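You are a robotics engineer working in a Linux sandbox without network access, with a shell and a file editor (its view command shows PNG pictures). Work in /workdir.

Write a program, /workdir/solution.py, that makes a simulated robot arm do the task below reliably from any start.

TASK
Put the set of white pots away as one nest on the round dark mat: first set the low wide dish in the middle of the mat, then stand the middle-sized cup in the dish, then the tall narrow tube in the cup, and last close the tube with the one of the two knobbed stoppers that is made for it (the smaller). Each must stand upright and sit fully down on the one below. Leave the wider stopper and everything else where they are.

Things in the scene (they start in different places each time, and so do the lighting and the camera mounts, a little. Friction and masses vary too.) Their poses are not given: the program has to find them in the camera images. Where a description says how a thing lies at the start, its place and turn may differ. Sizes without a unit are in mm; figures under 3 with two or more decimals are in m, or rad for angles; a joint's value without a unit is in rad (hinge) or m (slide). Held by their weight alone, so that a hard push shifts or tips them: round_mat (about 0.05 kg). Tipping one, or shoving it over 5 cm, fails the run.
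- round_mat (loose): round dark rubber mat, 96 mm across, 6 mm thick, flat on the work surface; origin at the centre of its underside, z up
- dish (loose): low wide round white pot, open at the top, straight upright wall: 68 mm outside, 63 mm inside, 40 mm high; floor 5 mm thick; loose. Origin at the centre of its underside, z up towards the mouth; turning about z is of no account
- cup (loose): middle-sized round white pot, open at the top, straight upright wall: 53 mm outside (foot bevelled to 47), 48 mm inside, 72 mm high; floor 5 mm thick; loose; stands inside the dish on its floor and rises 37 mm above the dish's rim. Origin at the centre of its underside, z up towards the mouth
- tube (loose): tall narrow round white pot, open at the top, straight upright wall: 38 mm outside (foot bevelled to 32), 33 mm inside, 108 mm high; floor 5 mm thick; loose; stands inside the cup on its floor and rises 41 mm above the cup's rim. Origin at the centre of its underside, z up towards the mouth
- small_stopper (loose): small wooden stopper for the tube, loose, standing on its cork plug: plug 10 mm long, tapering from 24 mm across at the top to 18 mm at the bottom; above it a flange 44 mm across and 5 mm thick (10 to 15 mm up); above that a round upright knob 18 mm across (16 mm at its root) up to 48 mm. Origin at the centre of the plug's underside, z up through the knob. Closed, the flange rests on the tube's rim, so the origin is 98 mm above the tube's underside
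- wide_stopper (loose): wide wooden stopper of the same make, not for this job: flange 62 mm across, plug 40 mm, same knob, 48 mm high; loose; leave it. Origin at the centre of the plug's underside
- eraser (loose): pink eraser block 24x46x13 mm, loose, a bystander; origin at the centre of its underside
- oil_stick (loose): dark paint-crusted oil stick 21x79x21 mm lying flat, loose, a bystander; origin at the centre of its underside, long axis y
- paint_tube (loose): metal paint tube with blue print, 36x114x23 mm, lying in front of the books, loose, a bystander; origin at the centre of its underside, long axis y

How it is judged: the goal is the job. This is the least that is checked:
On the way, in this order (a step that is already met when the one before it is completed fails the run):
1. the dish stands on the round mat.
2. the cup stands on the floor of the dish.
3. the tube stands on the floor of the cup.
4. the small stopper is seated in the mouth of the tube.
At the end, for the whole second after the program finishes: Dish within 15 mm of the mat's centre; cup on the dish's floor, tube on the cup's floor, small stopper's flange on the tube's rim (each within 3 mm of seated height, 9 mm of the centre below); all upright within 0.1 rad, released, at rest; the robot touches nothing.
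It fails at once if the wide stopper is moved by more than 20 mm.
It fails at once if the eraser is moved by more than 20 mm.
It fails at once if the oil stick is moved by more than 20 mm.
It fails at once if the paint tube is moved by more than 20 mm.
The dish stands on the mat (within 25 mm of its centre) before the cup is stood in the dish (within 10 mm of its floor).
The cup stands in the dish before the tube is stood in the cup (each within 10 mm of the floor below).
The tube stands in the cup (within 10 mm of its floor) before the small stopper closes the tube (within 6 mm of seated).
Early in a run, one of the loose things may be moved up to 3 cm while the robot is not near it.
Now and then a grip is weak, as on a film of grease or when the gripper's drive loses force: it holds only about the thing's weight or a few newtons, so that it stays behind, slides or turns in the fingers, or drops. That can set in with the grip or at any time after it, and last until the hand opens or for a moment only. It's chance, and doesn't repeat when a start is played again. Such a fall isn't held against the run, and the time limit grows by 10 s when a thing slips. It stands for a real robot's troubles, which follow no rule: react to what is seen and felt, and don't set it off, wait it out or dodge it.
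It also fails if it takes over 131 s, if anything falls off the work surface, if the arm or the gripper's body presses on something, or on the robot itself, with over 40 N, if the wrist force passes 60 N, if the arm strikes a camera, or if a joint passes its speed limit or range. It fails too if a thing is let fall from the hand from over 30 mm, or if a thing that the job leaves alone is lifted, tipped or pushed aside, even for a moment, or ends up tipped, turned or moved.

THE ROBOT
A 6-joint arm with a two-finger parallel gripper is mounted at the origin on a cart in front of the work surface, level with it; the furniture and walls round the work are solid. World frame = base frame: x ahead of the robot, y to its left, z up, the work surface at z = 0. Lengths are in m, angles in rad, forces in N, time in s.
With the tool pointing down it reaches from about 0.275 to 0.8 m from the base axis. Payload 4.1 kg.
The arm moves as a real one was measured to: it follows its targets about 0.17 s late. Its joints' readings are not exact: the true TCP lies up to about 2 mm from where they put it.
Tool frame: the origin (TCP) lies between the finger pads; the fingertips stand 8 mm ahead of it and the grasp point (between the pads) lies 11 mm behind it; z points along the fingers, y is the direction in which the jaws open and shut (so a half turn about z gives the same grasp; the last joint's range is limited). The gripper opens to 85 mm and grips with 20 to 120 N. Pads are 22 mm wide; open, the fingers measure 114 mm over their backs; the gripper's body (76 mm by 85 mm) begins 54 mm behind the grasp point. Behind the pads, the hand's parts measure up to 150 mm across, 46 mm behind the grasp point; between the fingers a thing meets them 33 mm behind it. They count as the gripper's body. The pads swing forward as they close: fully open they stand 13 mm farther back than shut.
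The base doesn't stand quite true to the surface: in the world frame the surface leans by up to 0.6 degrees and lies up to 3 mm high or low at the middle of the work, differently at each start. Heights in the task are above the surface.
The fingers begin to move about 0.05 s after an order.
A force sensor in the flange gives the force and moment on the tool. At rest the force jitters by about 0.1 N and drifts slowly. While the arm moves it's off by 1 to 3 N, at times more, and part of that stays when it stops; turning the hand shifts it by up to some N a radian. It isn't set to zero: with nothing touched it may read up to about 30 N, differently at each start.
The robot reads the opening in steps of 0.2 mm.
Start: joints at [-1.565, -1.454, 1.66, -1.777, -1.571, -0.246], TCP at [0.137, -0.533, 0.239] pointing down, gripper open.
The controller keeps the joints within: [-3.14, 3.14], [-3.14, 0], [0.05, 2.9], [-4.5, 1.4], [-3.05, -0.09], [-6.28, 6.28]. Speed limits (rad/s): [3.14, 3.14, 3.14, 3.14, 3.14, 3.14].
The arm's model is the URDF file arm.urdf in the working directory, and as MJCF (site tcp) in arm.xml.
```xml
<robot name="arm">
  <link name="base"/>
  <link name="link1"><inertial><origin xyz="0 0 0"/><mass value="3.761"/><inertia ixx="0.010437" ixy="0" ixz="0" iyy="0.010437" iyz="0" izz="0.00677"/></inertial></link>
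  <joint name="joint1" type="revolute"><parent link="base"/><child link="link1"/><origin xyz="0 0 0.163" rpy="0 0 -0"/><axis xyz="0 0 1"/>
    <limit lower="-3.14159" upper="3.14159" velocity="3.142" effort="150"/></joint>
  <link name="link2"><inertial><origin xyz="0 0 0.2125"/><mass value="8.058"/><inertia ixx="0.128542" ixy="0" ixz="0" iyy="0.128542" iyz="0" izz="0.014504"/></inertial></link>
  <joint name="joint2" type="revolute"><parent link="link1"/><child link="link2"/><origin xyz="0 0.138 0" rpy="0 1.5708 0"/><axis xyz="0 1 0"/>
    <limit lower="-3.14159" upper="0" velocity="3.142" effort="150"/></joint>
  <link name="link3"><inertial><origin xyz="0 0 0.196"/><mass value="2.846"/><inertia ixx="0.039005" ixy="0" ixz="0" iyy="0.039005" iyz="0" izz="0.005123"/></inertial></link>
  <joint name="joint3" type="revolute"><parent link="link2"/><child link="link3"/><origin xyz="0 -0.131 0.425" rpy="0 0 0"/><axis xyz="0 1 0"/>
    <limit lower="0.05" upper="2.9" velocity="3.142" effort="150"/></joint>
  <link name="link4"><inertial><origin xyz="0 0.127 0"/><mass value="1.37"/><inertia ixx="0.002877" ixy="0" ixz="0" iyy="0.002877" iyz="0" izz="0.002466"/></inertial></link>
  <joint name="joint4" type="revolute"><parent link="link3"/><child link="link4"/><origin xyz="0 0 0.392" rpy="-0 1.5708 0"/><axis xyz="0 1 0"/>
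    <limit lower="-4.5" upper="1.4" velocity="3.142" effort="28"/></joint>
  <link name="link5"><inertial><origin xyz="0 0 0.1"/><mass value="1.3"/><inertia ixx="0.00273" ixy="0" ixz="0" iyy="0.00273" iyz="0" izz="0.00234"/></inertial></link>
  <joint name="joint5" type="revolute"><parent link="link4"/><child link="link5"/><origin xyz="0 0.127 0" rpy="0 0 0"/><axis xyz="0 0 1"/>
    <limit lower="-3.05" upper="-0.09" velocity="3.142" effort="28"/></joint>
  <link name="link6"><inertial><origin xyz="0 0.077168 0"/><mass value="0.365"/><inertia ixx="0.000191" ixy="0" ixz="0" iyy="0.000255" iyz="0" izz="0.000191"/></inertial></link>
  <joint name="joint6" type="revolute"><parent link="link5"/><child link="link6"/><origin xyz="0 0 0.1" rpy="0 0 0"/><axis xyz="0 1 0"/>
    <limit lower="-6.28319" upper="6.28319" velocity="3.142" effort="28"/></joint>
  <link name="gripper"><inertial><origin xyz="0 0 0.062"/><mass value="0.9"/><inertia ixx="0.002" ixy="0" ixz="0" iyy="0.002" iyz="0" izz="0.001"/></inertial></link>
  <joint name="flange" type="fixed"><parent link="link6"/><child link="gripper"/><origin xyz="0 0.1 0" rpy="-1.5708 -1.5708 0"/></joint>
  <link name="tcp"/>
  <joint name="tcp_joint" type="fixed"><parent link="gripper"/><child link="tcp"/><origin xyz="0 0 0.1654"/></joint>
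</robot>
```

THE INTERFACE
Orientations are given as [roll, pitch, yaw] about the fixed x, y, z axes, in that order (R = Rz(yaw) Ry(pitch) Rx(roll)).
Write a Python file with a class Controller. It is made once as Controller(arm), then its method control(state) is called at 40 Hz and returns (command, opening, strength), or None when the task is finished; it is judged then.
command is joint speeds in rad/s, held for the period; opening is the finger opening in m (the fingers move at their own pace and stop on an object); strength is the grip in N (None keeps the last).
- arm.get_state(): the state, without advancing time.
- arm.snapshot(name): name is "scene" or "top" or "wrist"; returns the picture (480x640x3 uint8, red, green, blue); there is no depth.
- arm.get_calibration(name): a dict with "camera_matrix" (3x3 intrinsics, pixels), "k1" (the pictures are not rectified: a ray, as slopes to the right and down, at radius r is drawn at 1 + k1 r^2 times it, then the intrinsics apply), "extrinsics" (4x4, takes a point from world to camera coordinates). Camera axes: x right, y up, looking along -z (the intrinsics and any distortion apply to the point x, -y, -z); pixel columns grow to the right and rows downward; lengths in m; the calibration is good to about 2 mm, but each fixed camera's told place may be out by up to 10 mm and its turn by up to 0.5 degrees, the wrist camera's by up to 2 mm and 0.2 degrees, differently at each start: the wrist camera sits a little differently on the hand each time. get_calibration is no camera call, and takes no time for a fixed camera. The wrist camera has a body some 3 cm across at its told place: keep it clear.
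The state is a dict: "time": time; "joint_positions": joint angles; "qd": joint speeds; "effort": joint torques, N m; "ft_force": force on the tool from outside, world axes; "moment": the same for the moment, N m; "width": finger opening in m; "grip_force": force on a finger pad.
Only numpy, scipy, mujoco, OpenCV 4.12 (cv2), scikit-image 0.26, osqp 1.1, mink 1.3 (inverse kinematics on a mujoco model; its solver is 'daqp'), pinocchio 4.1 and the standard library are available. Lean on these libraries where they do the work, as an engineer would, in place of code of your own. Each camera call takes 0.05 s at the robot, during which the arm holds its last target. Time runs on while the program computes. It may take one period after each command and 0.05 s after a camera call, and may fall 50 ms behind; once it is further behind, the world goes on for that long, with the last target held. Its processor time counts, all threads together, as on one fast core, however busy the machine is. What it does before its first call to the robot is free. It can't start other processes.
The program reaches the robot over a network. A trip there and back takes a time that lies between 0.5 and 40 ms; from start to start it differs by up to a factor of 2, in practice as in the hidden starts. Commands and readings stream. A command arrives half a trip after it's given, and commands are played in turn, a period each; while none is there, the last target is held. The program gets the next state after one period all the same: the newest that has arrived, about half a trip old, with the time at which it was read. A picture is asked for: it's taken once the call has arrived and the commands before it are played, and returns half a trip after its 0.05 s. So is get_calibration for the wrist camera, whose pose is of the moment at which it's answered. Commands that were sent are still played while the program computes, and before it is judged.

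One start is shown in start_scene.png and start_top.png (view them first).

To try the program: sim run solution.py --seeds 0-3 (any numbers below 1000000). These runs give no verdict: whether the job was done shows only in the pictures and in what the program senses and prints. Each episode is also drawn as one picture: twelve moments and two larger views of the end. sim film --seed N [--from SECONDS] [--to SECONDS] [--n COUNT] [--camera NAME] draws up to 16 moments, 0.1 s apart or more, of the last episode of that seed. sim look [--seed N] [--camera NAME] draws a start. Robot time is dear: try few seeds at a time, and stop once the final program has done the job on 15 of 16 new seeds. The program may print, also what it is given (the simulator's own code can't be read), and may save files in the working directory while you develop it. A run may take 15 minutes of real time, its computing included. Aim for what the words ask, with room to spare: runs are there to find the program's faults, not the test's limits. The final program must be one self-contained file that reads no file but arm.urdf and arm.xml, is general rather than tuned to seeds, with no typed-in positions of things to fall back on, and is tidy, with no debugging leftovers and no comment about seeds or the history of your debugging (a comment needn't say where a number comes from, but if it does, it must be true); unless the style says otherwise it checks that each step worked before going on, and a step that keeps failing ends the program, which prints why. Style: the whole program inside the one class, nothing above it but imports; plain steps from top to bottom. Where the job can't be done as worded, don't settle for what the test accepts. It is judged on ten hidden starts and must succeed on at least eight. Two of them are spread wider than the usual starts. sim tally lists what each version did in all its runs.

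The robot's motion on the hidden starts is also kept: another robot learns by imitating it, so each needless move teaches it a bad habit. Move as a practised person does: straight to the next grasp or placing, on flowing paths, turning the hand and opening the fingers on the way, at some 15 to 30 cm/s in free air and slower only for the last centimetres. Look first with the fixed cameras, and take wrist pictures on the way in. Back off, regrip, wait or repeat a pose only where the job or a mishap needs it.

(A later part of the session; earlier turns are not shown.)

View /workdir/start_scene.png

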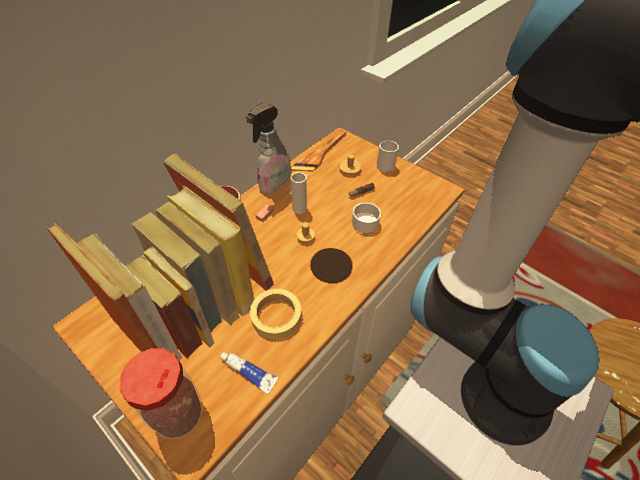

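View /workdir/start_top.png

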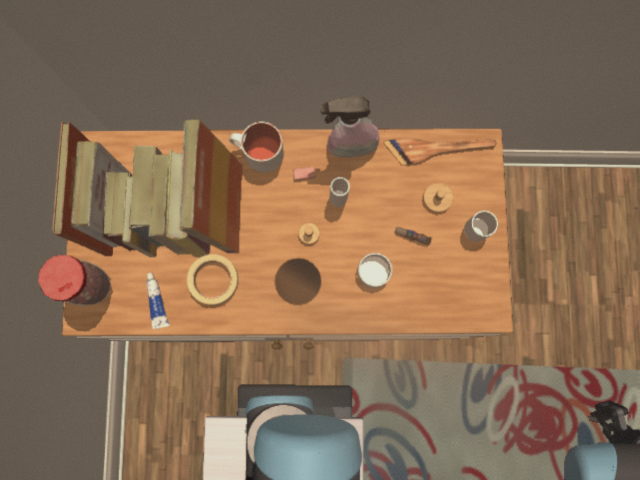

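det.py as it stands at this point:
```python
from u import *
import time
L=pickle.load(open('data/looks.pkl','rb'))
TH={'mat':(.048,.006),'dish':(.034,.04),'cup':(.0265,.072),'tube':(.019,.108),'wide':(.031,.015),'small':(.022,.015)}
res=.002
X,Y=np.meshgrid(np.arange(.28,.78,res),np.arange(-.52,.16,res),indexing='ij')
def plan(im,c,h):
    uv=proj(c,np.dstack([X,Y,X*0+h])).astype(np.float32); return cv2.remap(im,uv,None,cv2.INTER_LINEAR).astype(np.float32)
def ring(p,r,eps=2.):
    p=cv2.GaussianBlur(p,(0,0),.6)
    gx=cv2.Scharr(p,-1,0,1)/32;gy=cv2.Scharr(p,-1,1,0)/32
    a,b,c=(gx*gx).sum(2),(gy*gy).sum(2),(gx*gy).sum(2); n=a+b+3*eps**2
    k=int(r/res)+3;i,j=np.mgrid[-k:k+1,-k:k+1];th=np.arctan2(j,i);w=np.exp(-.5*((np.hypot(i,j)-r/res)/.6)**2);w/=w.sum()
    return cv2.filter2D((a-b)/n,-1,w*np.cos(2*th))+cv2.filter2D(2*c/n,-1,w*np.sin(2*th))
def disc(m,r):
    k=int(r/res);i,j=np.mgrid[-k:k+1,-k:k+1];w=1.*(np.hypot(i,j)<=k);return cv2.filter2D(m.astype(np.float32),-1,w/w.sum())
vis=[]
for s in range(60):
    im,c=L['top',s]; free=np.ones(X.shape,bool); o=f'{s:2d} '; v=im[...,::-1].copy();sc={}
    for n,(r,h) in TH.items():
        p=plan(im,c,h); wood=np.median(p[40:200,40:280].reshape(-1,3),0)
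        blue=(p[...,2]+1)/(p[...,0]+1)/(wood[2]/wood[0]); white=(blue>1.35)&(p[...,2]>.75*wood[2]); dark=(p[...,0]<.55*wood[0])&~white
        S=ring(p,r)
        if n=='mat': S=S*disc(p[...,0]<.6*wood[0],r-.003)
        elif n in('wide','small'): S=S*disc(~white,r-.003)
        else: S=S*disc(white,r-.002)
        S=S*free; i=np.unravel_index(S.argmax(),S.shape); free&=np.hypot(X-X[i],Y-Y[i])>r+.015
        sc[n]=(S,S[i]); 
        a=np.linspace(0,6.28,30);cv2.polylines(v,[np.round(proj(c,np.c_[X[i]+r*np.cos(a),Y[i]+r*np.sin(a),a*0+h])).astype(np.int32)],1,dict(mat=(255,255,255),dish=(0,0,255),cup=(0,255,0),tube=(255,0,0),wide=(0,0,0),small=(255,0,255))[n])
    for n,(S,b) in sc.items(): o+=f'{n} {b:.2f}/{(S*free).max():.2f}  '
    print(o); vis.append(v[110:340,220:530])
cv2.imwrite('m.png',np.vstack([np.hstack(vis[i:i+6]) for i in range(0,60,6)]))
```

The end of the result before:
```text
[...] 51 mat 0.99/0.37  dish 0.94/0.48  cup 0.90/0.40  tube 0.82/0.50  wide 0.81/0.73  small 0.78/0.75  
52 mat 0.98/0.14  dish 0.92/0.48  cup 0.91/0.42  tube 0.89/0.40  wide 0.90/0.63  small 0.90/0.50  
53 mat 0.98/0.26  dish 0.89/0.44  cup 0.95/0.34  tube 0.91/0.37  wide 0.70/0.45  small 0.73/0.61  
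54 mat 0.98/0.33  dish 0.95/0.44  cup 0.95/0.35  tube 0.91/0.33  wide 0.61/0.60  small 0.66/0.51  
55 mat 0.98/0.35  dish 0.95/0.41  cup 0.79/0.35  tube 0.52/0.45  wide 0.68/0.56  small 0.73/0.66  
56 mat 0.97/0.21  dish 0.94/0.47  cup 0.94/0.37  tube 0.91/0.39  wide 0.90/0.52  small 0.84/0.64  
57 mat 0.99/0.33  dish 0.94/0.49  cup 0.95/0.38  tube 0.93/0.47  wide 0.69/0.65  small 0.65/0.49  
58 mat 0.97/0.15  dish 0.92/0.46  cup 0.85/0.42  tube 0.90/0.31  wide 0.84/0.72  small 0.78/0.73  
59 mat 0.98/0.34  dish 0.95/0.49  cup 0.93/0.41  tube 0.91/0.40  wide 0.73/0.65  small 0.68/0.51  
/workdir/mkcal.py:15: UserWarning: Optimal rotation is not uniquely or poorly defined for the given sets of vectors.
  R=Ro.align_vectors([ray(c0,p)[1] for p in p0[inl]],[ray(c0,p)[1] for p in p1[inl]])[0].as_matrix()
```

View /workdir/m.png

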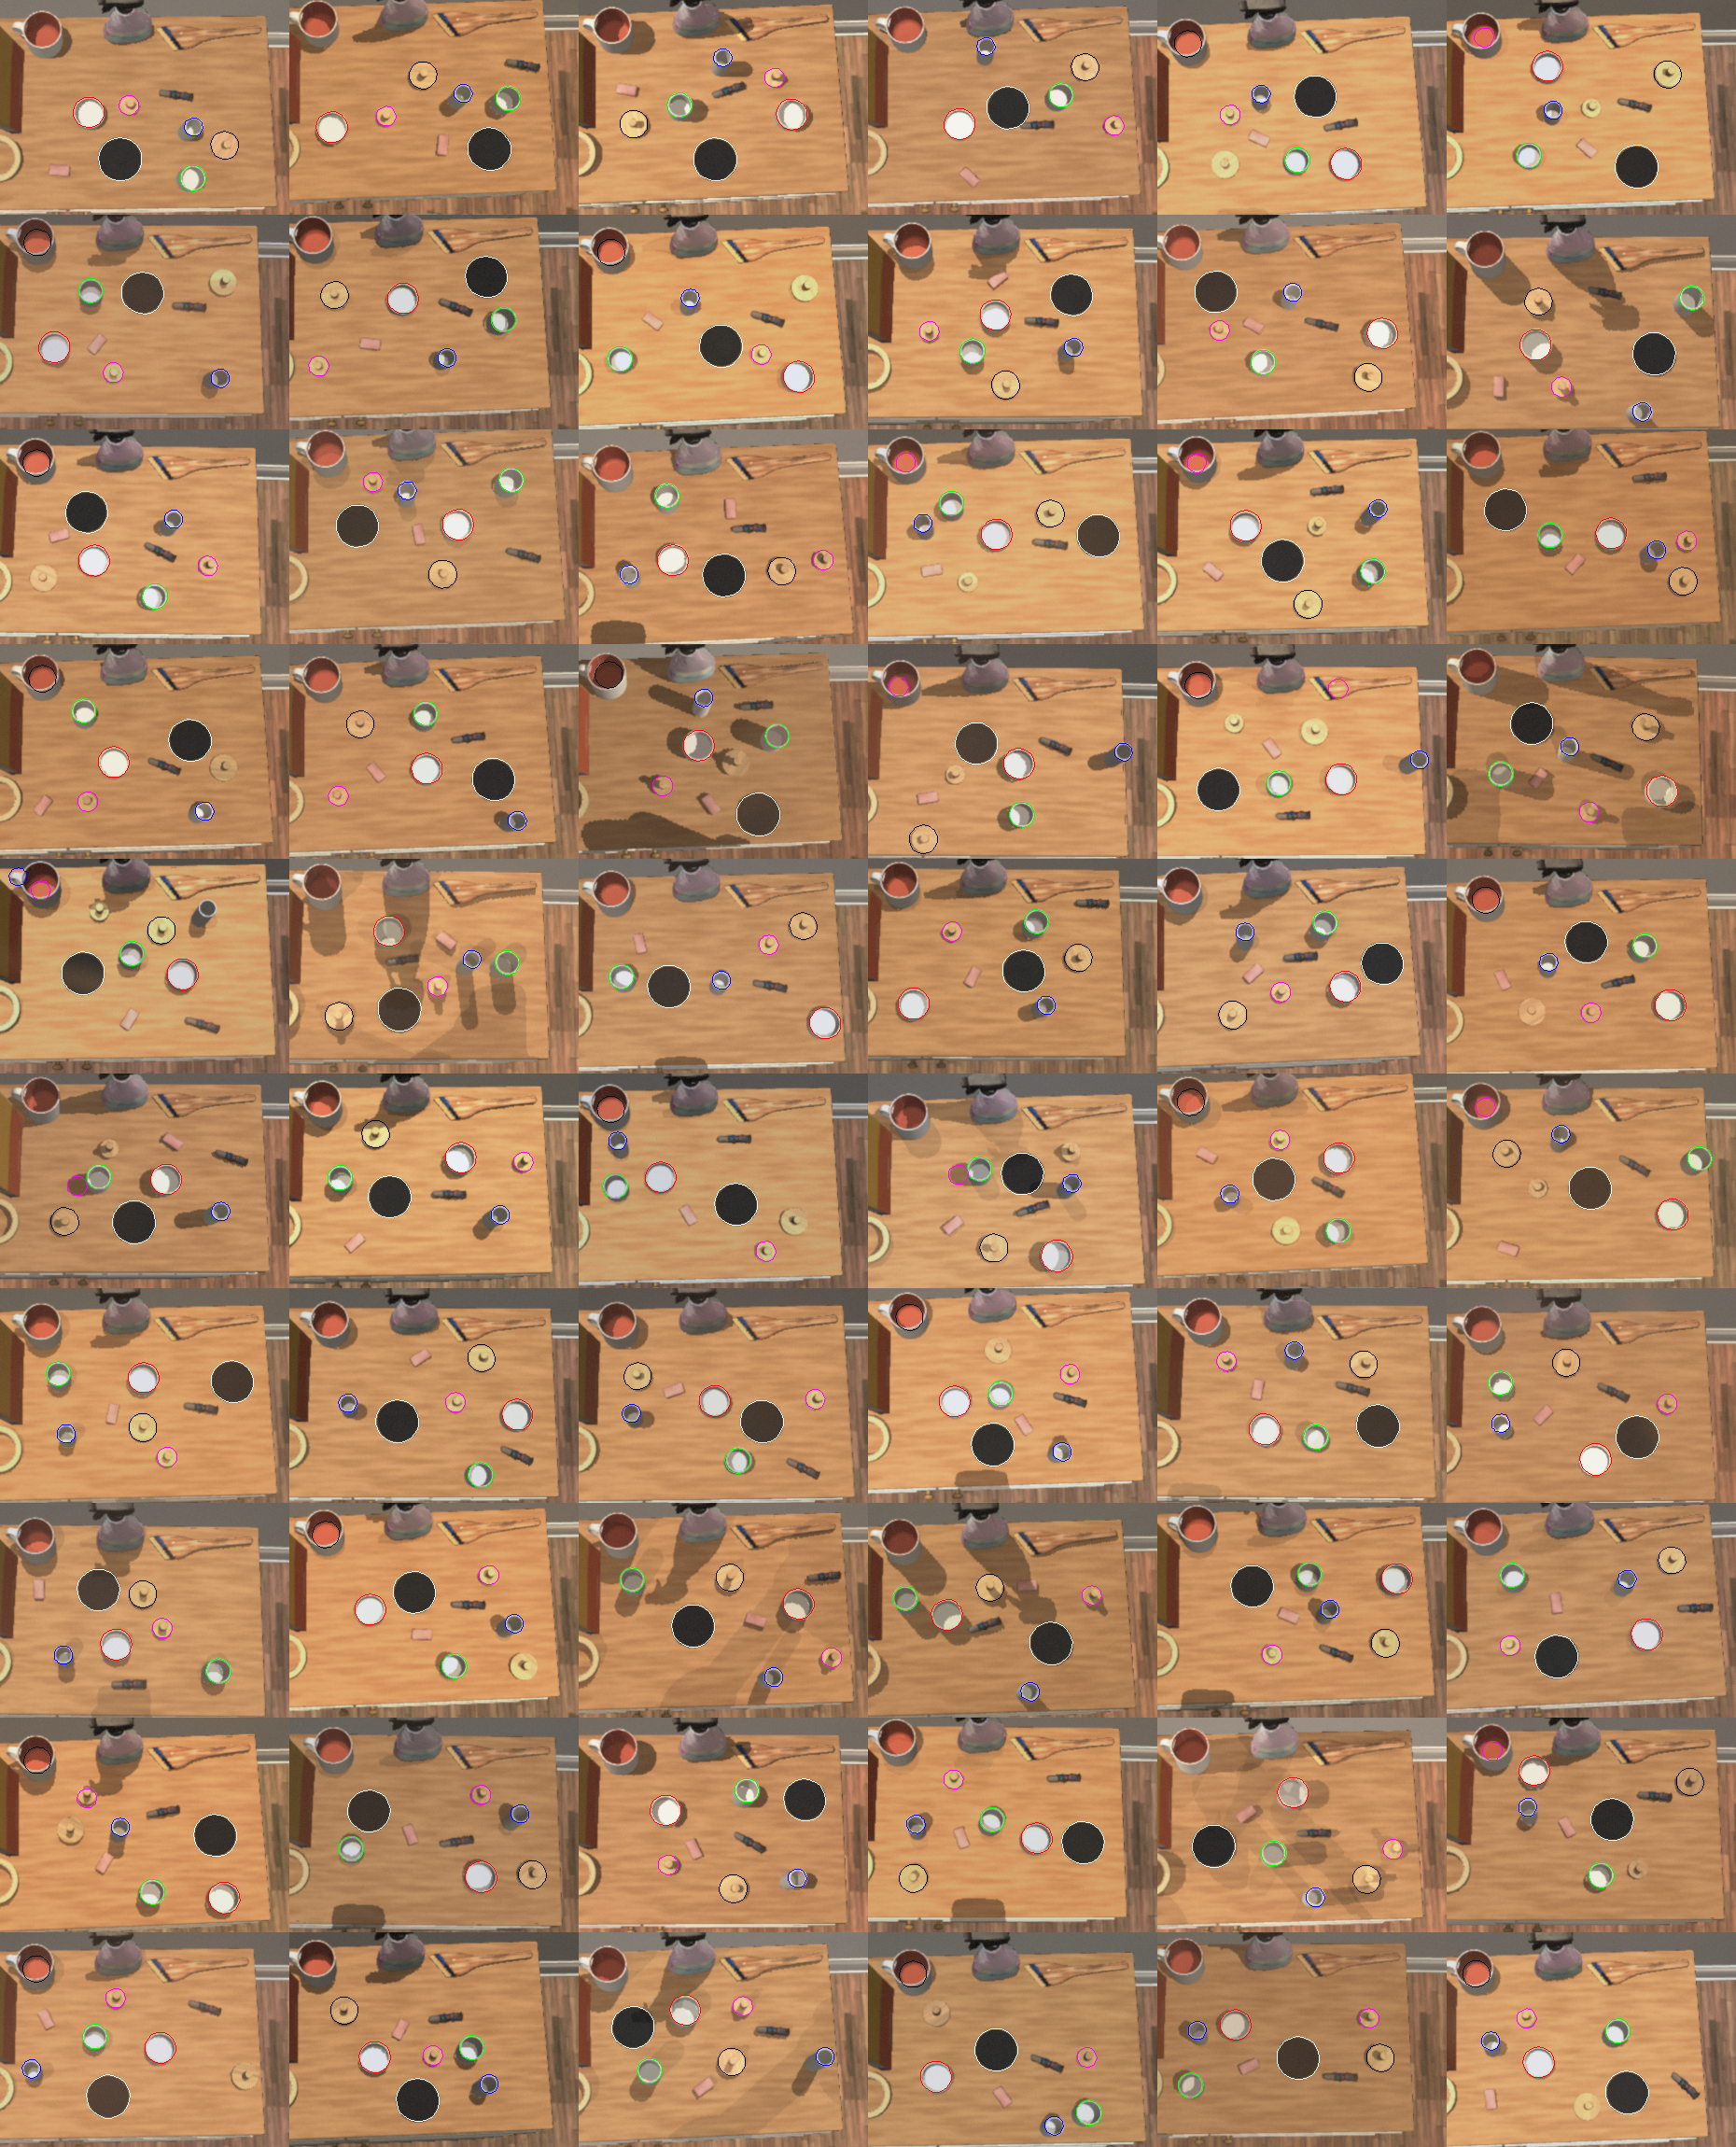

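```bash
cd /workdir; python - <<'E'
s=open('det.py').read()
s=s.replace("(p[...,2]>.75*wood[2])","(p[...,2]>.5*wood[2])")
s=s.replace("S=S*disc(~white,r-.003)","""
            green=(p[...,1]+1)/(p[...,0]+1)/(wood[1]/wood[0]); pale=(green>.92)&(blue<1.4)&(p[...,0]>.4*wood[0])
            lit=np.clip(disc(p[...,1]>.85*wood[1],r-.003)*2,.6,1)
            K=cv2.dilate(ring(plan(im,c,.048),.009),np.ones((3,3)))
            S=(.7*S+.3*K)*disc(pale,r-.003)*lit""")
s=s.replace("print(o); vis","print(o) if min(b-(S*free).max() for S,b in sc.values())<.25 else 0; vis")
open('det.py','w').write(s)
E
python det.py
```

View /workdir/m.png

```text
 6 mat 0.98/0.29  dish 0.94/0.46  cup 0.93/0.38  tube 0.90/0.35  wide 0.54/0.37  small 0.70/0.36  
 8 mat 0.98/0.34  dish 0.96/0.47  cup 0.94/0.41  tube 0.91/0.49  wide 0.48/0.35  small 0.74/0.33  
 9 mat 0.98/0.32  dish 0.95/0.41  cup 0.94/0.35  tube 0.90/0.45  wide 0.64/0.40  small 0.63/0.39  
11 mat 0.99/0.35  dish 0.95/0.41  cup 0.92/0.33  tube 0.89/0.49  wide 0.67/0.45  small 0.65/0.36  
12 mat 0.98/0.34  dish 0.96/0.49  cup 0.94/0.40  tube 0.90/0.37  wide 0.63/0.35  small 0.61/0.38  
18 mat 0.98/0.32  dish 0.96/0.43  cup 0.93/0.34  tube 0.90/0.41  wide 0.58/0.35  small 0.63/0.35  
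20 mat 0.97/0.29  dish 0.92/0.54  cup 0.87/0.47  tube 0.83/0.48  wide 0.45/0.35  small 0.57/0.39  
21 mat 0.98/0.34  dish 0.94/0.48  cup 0.93/0.40  tube 0.84/0.39  wide 0.68/0.38  small 0.57/0.35  
22 mat 0.99/0.35  dish 0.96/0.50  cup 0.94/0.44  tube 0.80/0.42  wide 0.48/0.37  small 0.61/0.34  
23 mat 0.96/0.33  dish 0.90/0.42  cup 0.92/0.32  tube 0.83/0.37  wide 0.69/0.44  small 0.62/0.52  
29 mat 0.98/0.35  dish 0.94/0.45  cup 0.93/0.40  tube 0.87/0.39  wide 0.70/0.34  small 0.62/0.40  
30 mat 0.98/0.31  dish 0.95/0.47  cup 0.91/0.37  tube 0.92/0.41  wide 0.62/0.38  small 0.55/0.36  
31 mat 0.98/0.41  dish 0.96/0.44  cup 0.94/0.35  tube 0.90/0.45  wide 0.58/0.38  small 0.62/0.36  
33 mat 0.98/0.36  dish 0.95/0.51  cup 0.94/0.46  tube 0.88/0.39  wide 0.66/0.33  small 0.49/0.36  
35 mat 0.98/0.30  dish 0.91/0.46  cup 0.89/0.40  tube 0.89/0.36  wide 0.63/0.33  small 0.60/0.43  
39 mat 0.98/0.33  dish 0.95/0.52  cup 0.93/0.42  tube 0.93/0.38  wide 0.59/0.35  small 0.70/0.34  
42 mat 0.97/0.32  dish 0.95/0.44  cup 0.93/0.32  tube 0.90/0.47  wide 0.68/0.38  small 0.56/0.42  
48 mat 0.98/0.32  dish 0.94/0.45  cup 0.92/0.37  tube 0.90/0.35  wide 0.55/0.38  small 0.57/0.36  
50 mat 0.98/0.33  dish 0.93/0.45  cup 0.93/0.34  tube 0.92/0.37  wide 0.77/0.34  small 0.58/0.38  
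53 mat 0.98/0.26  dish 0.89/0.44  cup 0.95/0.34  tube 0.91/0.40  wide 0.58/0.37  small 0.50/0.35  
54 mat 0.98/0.33  dish 0.95/0.44  cup 0.95/0.35  tube 0.91/0.33  wide 0.50/0.32  small 0.58/0.38  
55 mat 0.98/0.35  dish 0.95/0.41  cup 0.92/0.35  tube 0.91/0.45  wide 0.61/0.35  small 0.59/0.36  
57 mat 0.99/0.33  dish 0.94/0.49  cup 0.95/0.38  tube 0.93/0.47  wide 0.61/0.33  small 0.57/0.34  
59 mat 0.98/0.34  dish 0.95/0.49  cup 0.93/0.41  tube 0.91/0.40  wide 0.62/0.35  small 0.61/0.38
```

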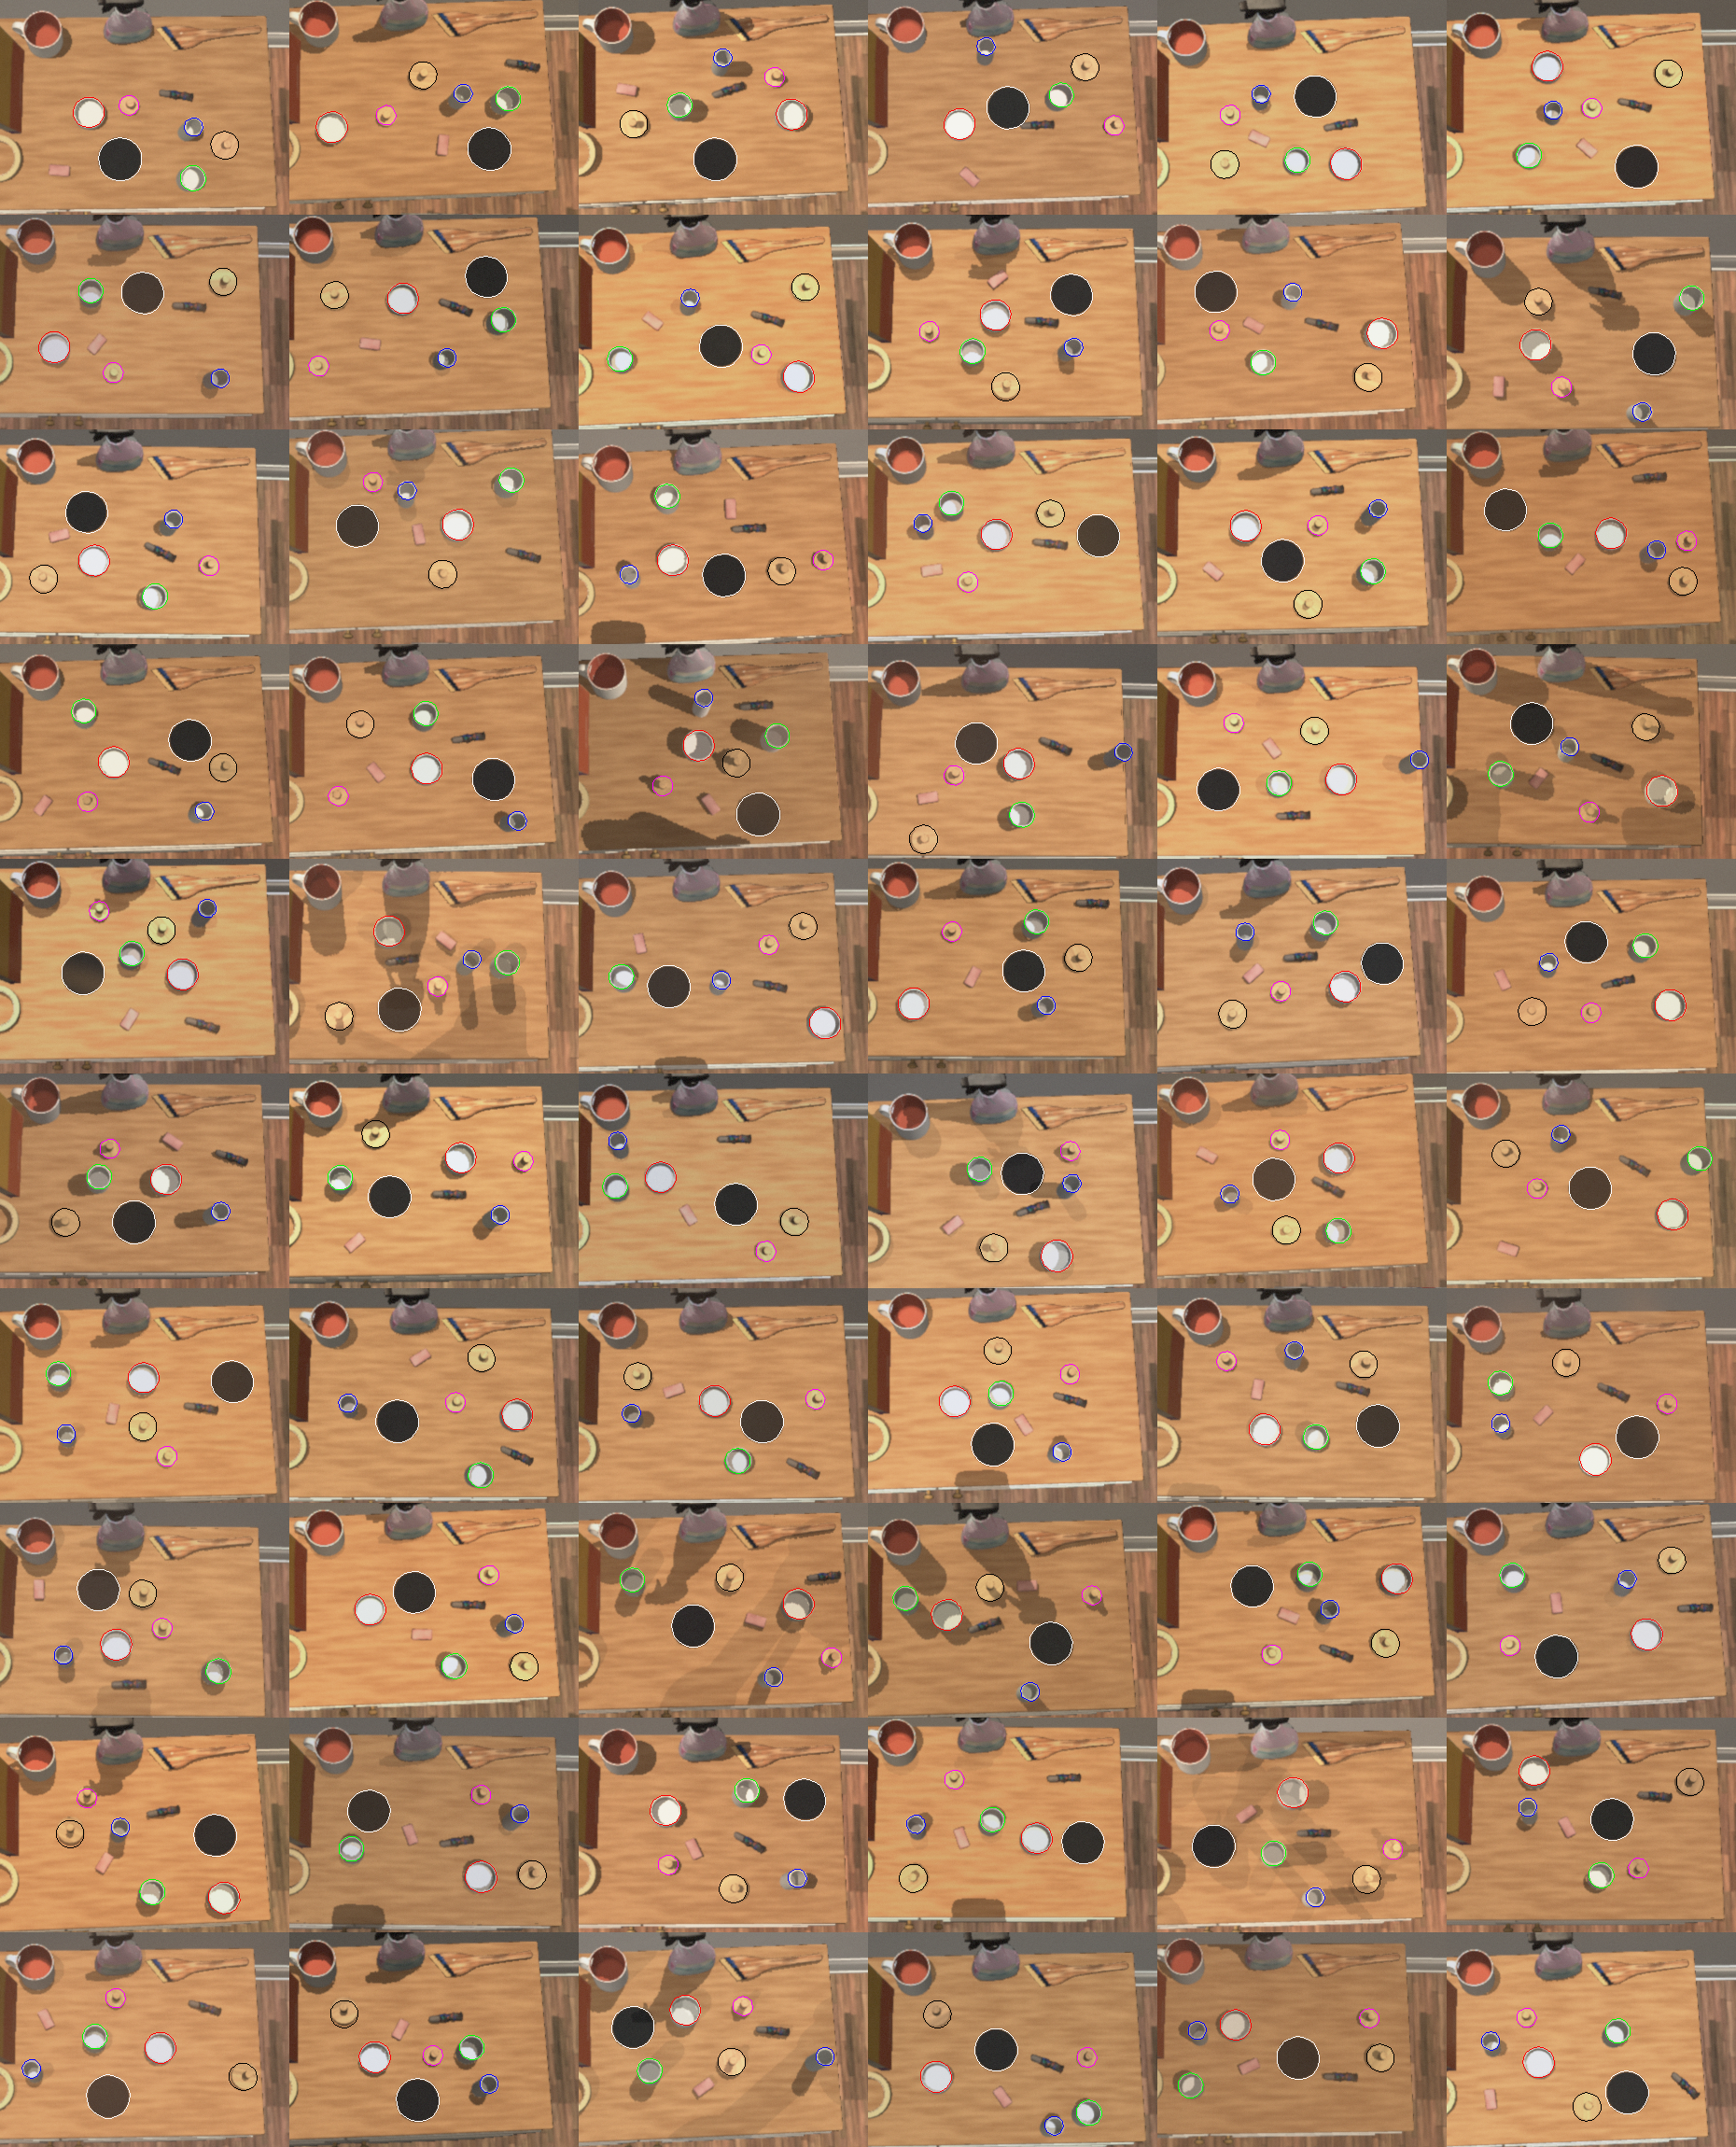

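```bash
cd /workdir; cat > v1.py <<'E'
import cv2, mink, mujoco, numpy as np
from scipy.spatial.transform import Rotation
class Controller:
    DT=.025
    TH={'mat':(.048,.006),'dish':(.034,.04),'cup':(.0265,.072),'tube':(.019,.108),'wide':(.031,.015),'small':(.022,.015)}
    def __init__(s,arm):
        cv2.setNumThreads(1)
        s.arm=arm; s.model=mujoco.MjModel.from_xml_path('arm.xml'); s.tgt=mink.Configuration(s.model); s.act=mink.Configuration(s.model)
        s.task=mink.FrameTask('tcp','site',1.,.3); s.steps=s.run(); s.opening=.085; s.queue=np.zeros((0,4))
    def control(s,st):
        s.state=st; return next(s.steps,None)
    def fk(s,q):
        s.act.update(q); return s.act.get_transform_frame_to_world('tcp','site').as_matrix()
    def tick(s):
        if len(s.queue): s.pose=s.pose+s.queue[0]; s.queue=s.queue[1:]
        T=np.eye(4);T[:3,:3]=Rotation.from_euler('xz',[np.pi,s.pose[3]]).as_matrix();T[:3,3]=s.pose[:3]
        s.task.set_target(mink.SE3.from_matrix(T)); v=mink.solve_ik(s.tgt,[s.task],s.DT,'daqp',1e-8); s.tgt.integrate_inplace(v,s.DT)
        yield v,s.opening,30.
    def stroke(s,d,T,start=0,ramp=.35):
        p=np.convolve(np.ones(max(1,round(T/s.DT))),np.hanning(round(ramp/s.DT)+2)[1:-1]);p/=p.sum()
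        n=start+len(p); s.queue=np.pad(s.queue,((0,max(0,n-len(s.queue))),(0,0))); s.queue[start:n]+=np.outer(p,d); return n
    def goal(s): return s.pose+s.queue.sum(0)
    def proj(s,c,P):
        E=c['extrinsics'];K=c['camera_matrix']
        p=P@E[:3,:3].T+E[:3,3]; t=np.stack([p[...,0],-p[...,1]],-1)/-p[...,2:3]
        return (t*(1+c['k1']*(t**2).sum(-1,keepdims=True))*K[0,0]+K[:2,2]).astype(np.float32)
    def ring(s,p,r):
        p=cv2.GaussianBlur(p,(0,0),.6); gx=cv2.Scharr(p,-1,0,1)/32;gy=cv2.Scharr(p,-1,1,0)/32
        a,b,c=(gx*gx).sum(2),(gy*gy).sum(2),(gx*gy).sum(2); n=a+b+12
        k=int(r)+3;i,j=np.mgrid[-k:k+1,-k:k+1];th=np.arctan2(j,i);w=np.exp(-.5*((np.hypot(i,j)-r)/.6)**2);w/=w.sum()
        return cv2.filter2D((a-b)/n,-1,w*np.cos(2*th))+cv2.filter2D(2*c/n,-1,w*np.sin(2*th))
    def disc(s,m,r):
        k=int(r);i,j=np.mgrid[-k:k+1,-k:k+1];w=1.*(np.hypot(i,j)<=k);return cv2.filter2D(m.astype(np.float32),-1,w/w.sum())
    def snap(s):
        im=s.arm.snapshot('wrist'); st=s.arm.get_state()
        return im,dict(s.wc,extrinsics=np.linalg.inv(s.fk(st['joint_positions']-.05*st['qd'])@s.mount))
    def locate(s,n,g):
        im,c=s.snap(); a=np.arange(-.085,.085,.0007);X,Y=np.meshgrid(a+g[0],a+g[1],indexing='ij')
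        p=cv2.remap(im,s.proj(c,np.dstack([X,Y,X*0+g[2]])),None,1).astype(np.float32)
        S=s.ring(p,s.TH[n][0]/.0007-(1.5 if n in('dish','cup','tube') else 0))*(np.hypot(X-g[0],Y-g[1])<.045); i=np.unravel_index(S.argmax(),S.shape)
        print(n,g,X[i],Y[i],S[i]); return np.array([X[i],Y[i],g[2]])
    def play(s,every=0,wait=0):
        while len(s.queue):
            if every and len(s.queue)%every==0: s.snap()
            yield from s.tick()
        for _ in range(wait): yield from s.tick()
    def go(s,p,v=.25):
        d=np.array(p)-s.goal(); s.stroke(d,np.linalg.norm(d[:3])/v,max(0,len(s.queue)-10))
    def run(s):
        q=s.state['joint_positions'];s.tgt.update(q);T=s.fk(q);s.pose=np.r_[T[:3,3],np.arctan2(T[1,0],T[0,0])]
        s.wc=s.arm.get_calibration('wrist');s.mount=np.linalg.inv(s.wc['extrinsics']@T)
        im,c=s.arm.snapshot('top'),s.arm.get_calibration('top'); s.arm.snapshot('scene'); s.arm.get_calibration('scene');res=.002
        X,Y=np.meshgrid(np.arange(.28,.78,res),np.arange(-.52,.16,res),indexing='ij');free=X>0;at={}
        plan=lambda h:cv2.remap(im,s.proj(c,np.dstack([X,Y,X*0+h])),None,1).astype(np.float32)
        for n,(r,h) in s.TH.items():
            p=plan(h);wood=np.median(p[40:200,40:280].reshape(-1,3),0)
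            blue=(p[...,2]+1)/(p[...,0]+1)/(wood[2]/wood[0]);green=(p[...,1]+1)/(p[...,0]+1)/(wood[1]/wood[0]);S=s.ring(p,r/res)
            if n=='mat': m=p[...,0]<.6*wood[0]
            elif n in('wide','small'): m=(green>.92)&(blue<1.4)&(p[...,0]>.4*wood[0]);S=.7*S+.3*cv2.dilate(s.ring(plan(.048),4.5),np.ones((3,3)))
            else: m=(blue>1.35)&(p[...,2]>.5*wood[2])
            S=S*s.disc(m,r/res-1)*free;i=np.unravel_index(S.argmax(),S.shape);free&=np.hypot(X-X[i],Y-Y[i])>r+.015;at[n]=np.array([X[i],Y[i],h])
        yaw=-.5
        s.go([*at['mat'][:2],.15,yaw]); yield from s.play(12,12); nest=s.locate('mat',at['mat'])
        for n,gz,op,seat in (('dish',.0175,.085,.006),('cup',.047,.075,.011),('tube',.0815,.062,.016),('small',.029,.044,.114)):
            s.opening=op; s.go([*at[n][:2],.16,yaw]); yield from s.play(12,12); p=s.locate(n,at[n])
            s.go([*p[:2],.15,yaw]); s.go([*p[:2],gz,yaw],.15); yield from s.play(10,8); s.snap()
            s.opening=0; yield from s.play(0,28); s.snap()
            s.go([*p[:2],gz+.145,yaw]); s.go([*nest[:2],gz+.145,yaw]); s.go([*nest[:2],gz+seat+.008,yaw],.15); yield from s.play(10,10)
            s.snap(); f0=s.state['ft_force'][2]; s.go([*nest[:2],gz+seat-.008,yaw],.015)
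            while len(s.queue) and s.state['ft_force'][2]-f0<4: yield from s.tick()
            s.queue=s.queue[:0]; s.pose[2]=s.fk(s.state['joint_positions'])[2,3]; yield from s.play(0,12)
            s.opening=op; yield from s.play(0,16); s.snap(); s.arm.snapshot('top'); s.arm.snapshot('scene')
            s.go([*nest[:2],.2,yaw]); yield from s.play(10)
E
cat > wrap.py <<'E'


import pickle as _pk, time as _tm, traceback as _tb
_Base = Controller
class _Arm:
    def __init__(s, arm, log): s.a, s.log, s.owner = arm, log, None
    def get_state(s): return s.a.get_state()
    def get_calibration(s, n):
        c = s.a.get_calibration(n); s.log['cal'].setdefault(n, c); return c
    def snapshot(s, n):
        im = s.a.snapshot(n)
        s.log['pics'].append(dict(name=n, im=im, tick=len(s.log['ticks']), after=s.a.get_state())); return im
class Controller(_Base):
    def __init__(s, arm):
        s._log = dict(cal={}, pics=[], ticks=[], notes=[])
        np.set_printoptions(precision=4, suppress=True)
        super().__init__(_Arm(arm, s._log))
        s._f = f'data/r{_tm.time_ns()}.pkl'; print(s._f); s._out = open(s._f, 'wb'); s._n = [0, 0, 0]
    def control(s, st):
        t = _tm.process_time()
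        try: r = super().control(st)
        except Exception: print(_tb.format_exc()); r = None
        L = s._log
        L['ticks'].append(dict(st, cmd=r, pose=np.array(s.pose), cpu=_tm.process_time() - t))
        _pk.dump((L['cal'] if len(L['pics']) > s._n[0] else {}, L['pics'][s._n[0]:], L['ticks'][s._n[1]:], L['notes'][s._n[2]:]), s._out); s._out.flush()
        s._n = [len(L['pics']), len(L['ticks']), len(L['notes'])]
        return r
E
cat >> u.py <<'E'
def load(f):
    L=dict(cal={},pics=[],ticks=[],notes=[]); h=open(f,'rb')
    while True:
        try: c,p,t,n=pickle.load(h)
        except Exception: return L
        L['cal'].update(c);L['pics']+=p;L['ticks']+=t;L['notes']+=n
E
cat v1.py wrap.py > dev.py; time sim run dev.py --seeds 0; python -c "import matplotlib"
```

```text
seed 0: stopped at 29.35 s: the program stopped with an error, or used up its computing time (29.35 s, 0.17 s of it while the program computed)
  peaks (forces smoothed over 0.04 s; joint_speed as a share of its limit): {'wrist_N': 27.52, 'joint_speed': 0.23}
  printed:
    Traceback (most recent call last):
      File "/workdir/dev.py", line 98, in control
        _pk.dump((L['cal'] if len(L['pics']) > s._n[0] else {}, L['pics'][s._n[0]:], L['ticks'][s._n[1]:], L['notes'][s._n[2]:]), s._out); s._out.flush()
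        ~~~~~~~~^^^^^^^^^^^^^^^^^^^^^^^^^^^^^^^^^^^^^^^^^^^^^^^^^^^^^^^^^^^^^^^^^^^^^^^^^^^^^^^^^^^^^^^^^^^^^^^^^^^^^^^^^^^^^^^^^^^^^^^^^
    OSError: [Errno 27] File too large
    data/r1799214686402839008.pkl
    mat [ 0.432 -0.12   0.006] 0.43730000000000097 -0.10489999999999879 0.95163494
    dish [ 0.532 -0.05   0.04 ] 0.525400000000001 -0.05029999999999886 0.82119906
    cup [ 0.386 -0.27   0.072] 0.3808000000000008 -0.2709999999999991 0.75512195
    tube [ 0.49  -0.268  0.108] 0.4848000000000009 -0.26829999999999904 0.773837
seed 0 drawn, picture: /workdir/pics/film_3_0.png
1 run

real	1m43.721s
user	0m0.024s
sys	0m0.034s
Traceback (most recent call last):
  File "<string>", line 1, in <module>
    import matplotlib
ModuleNotFoundError: No module named 'matplotlib'
```

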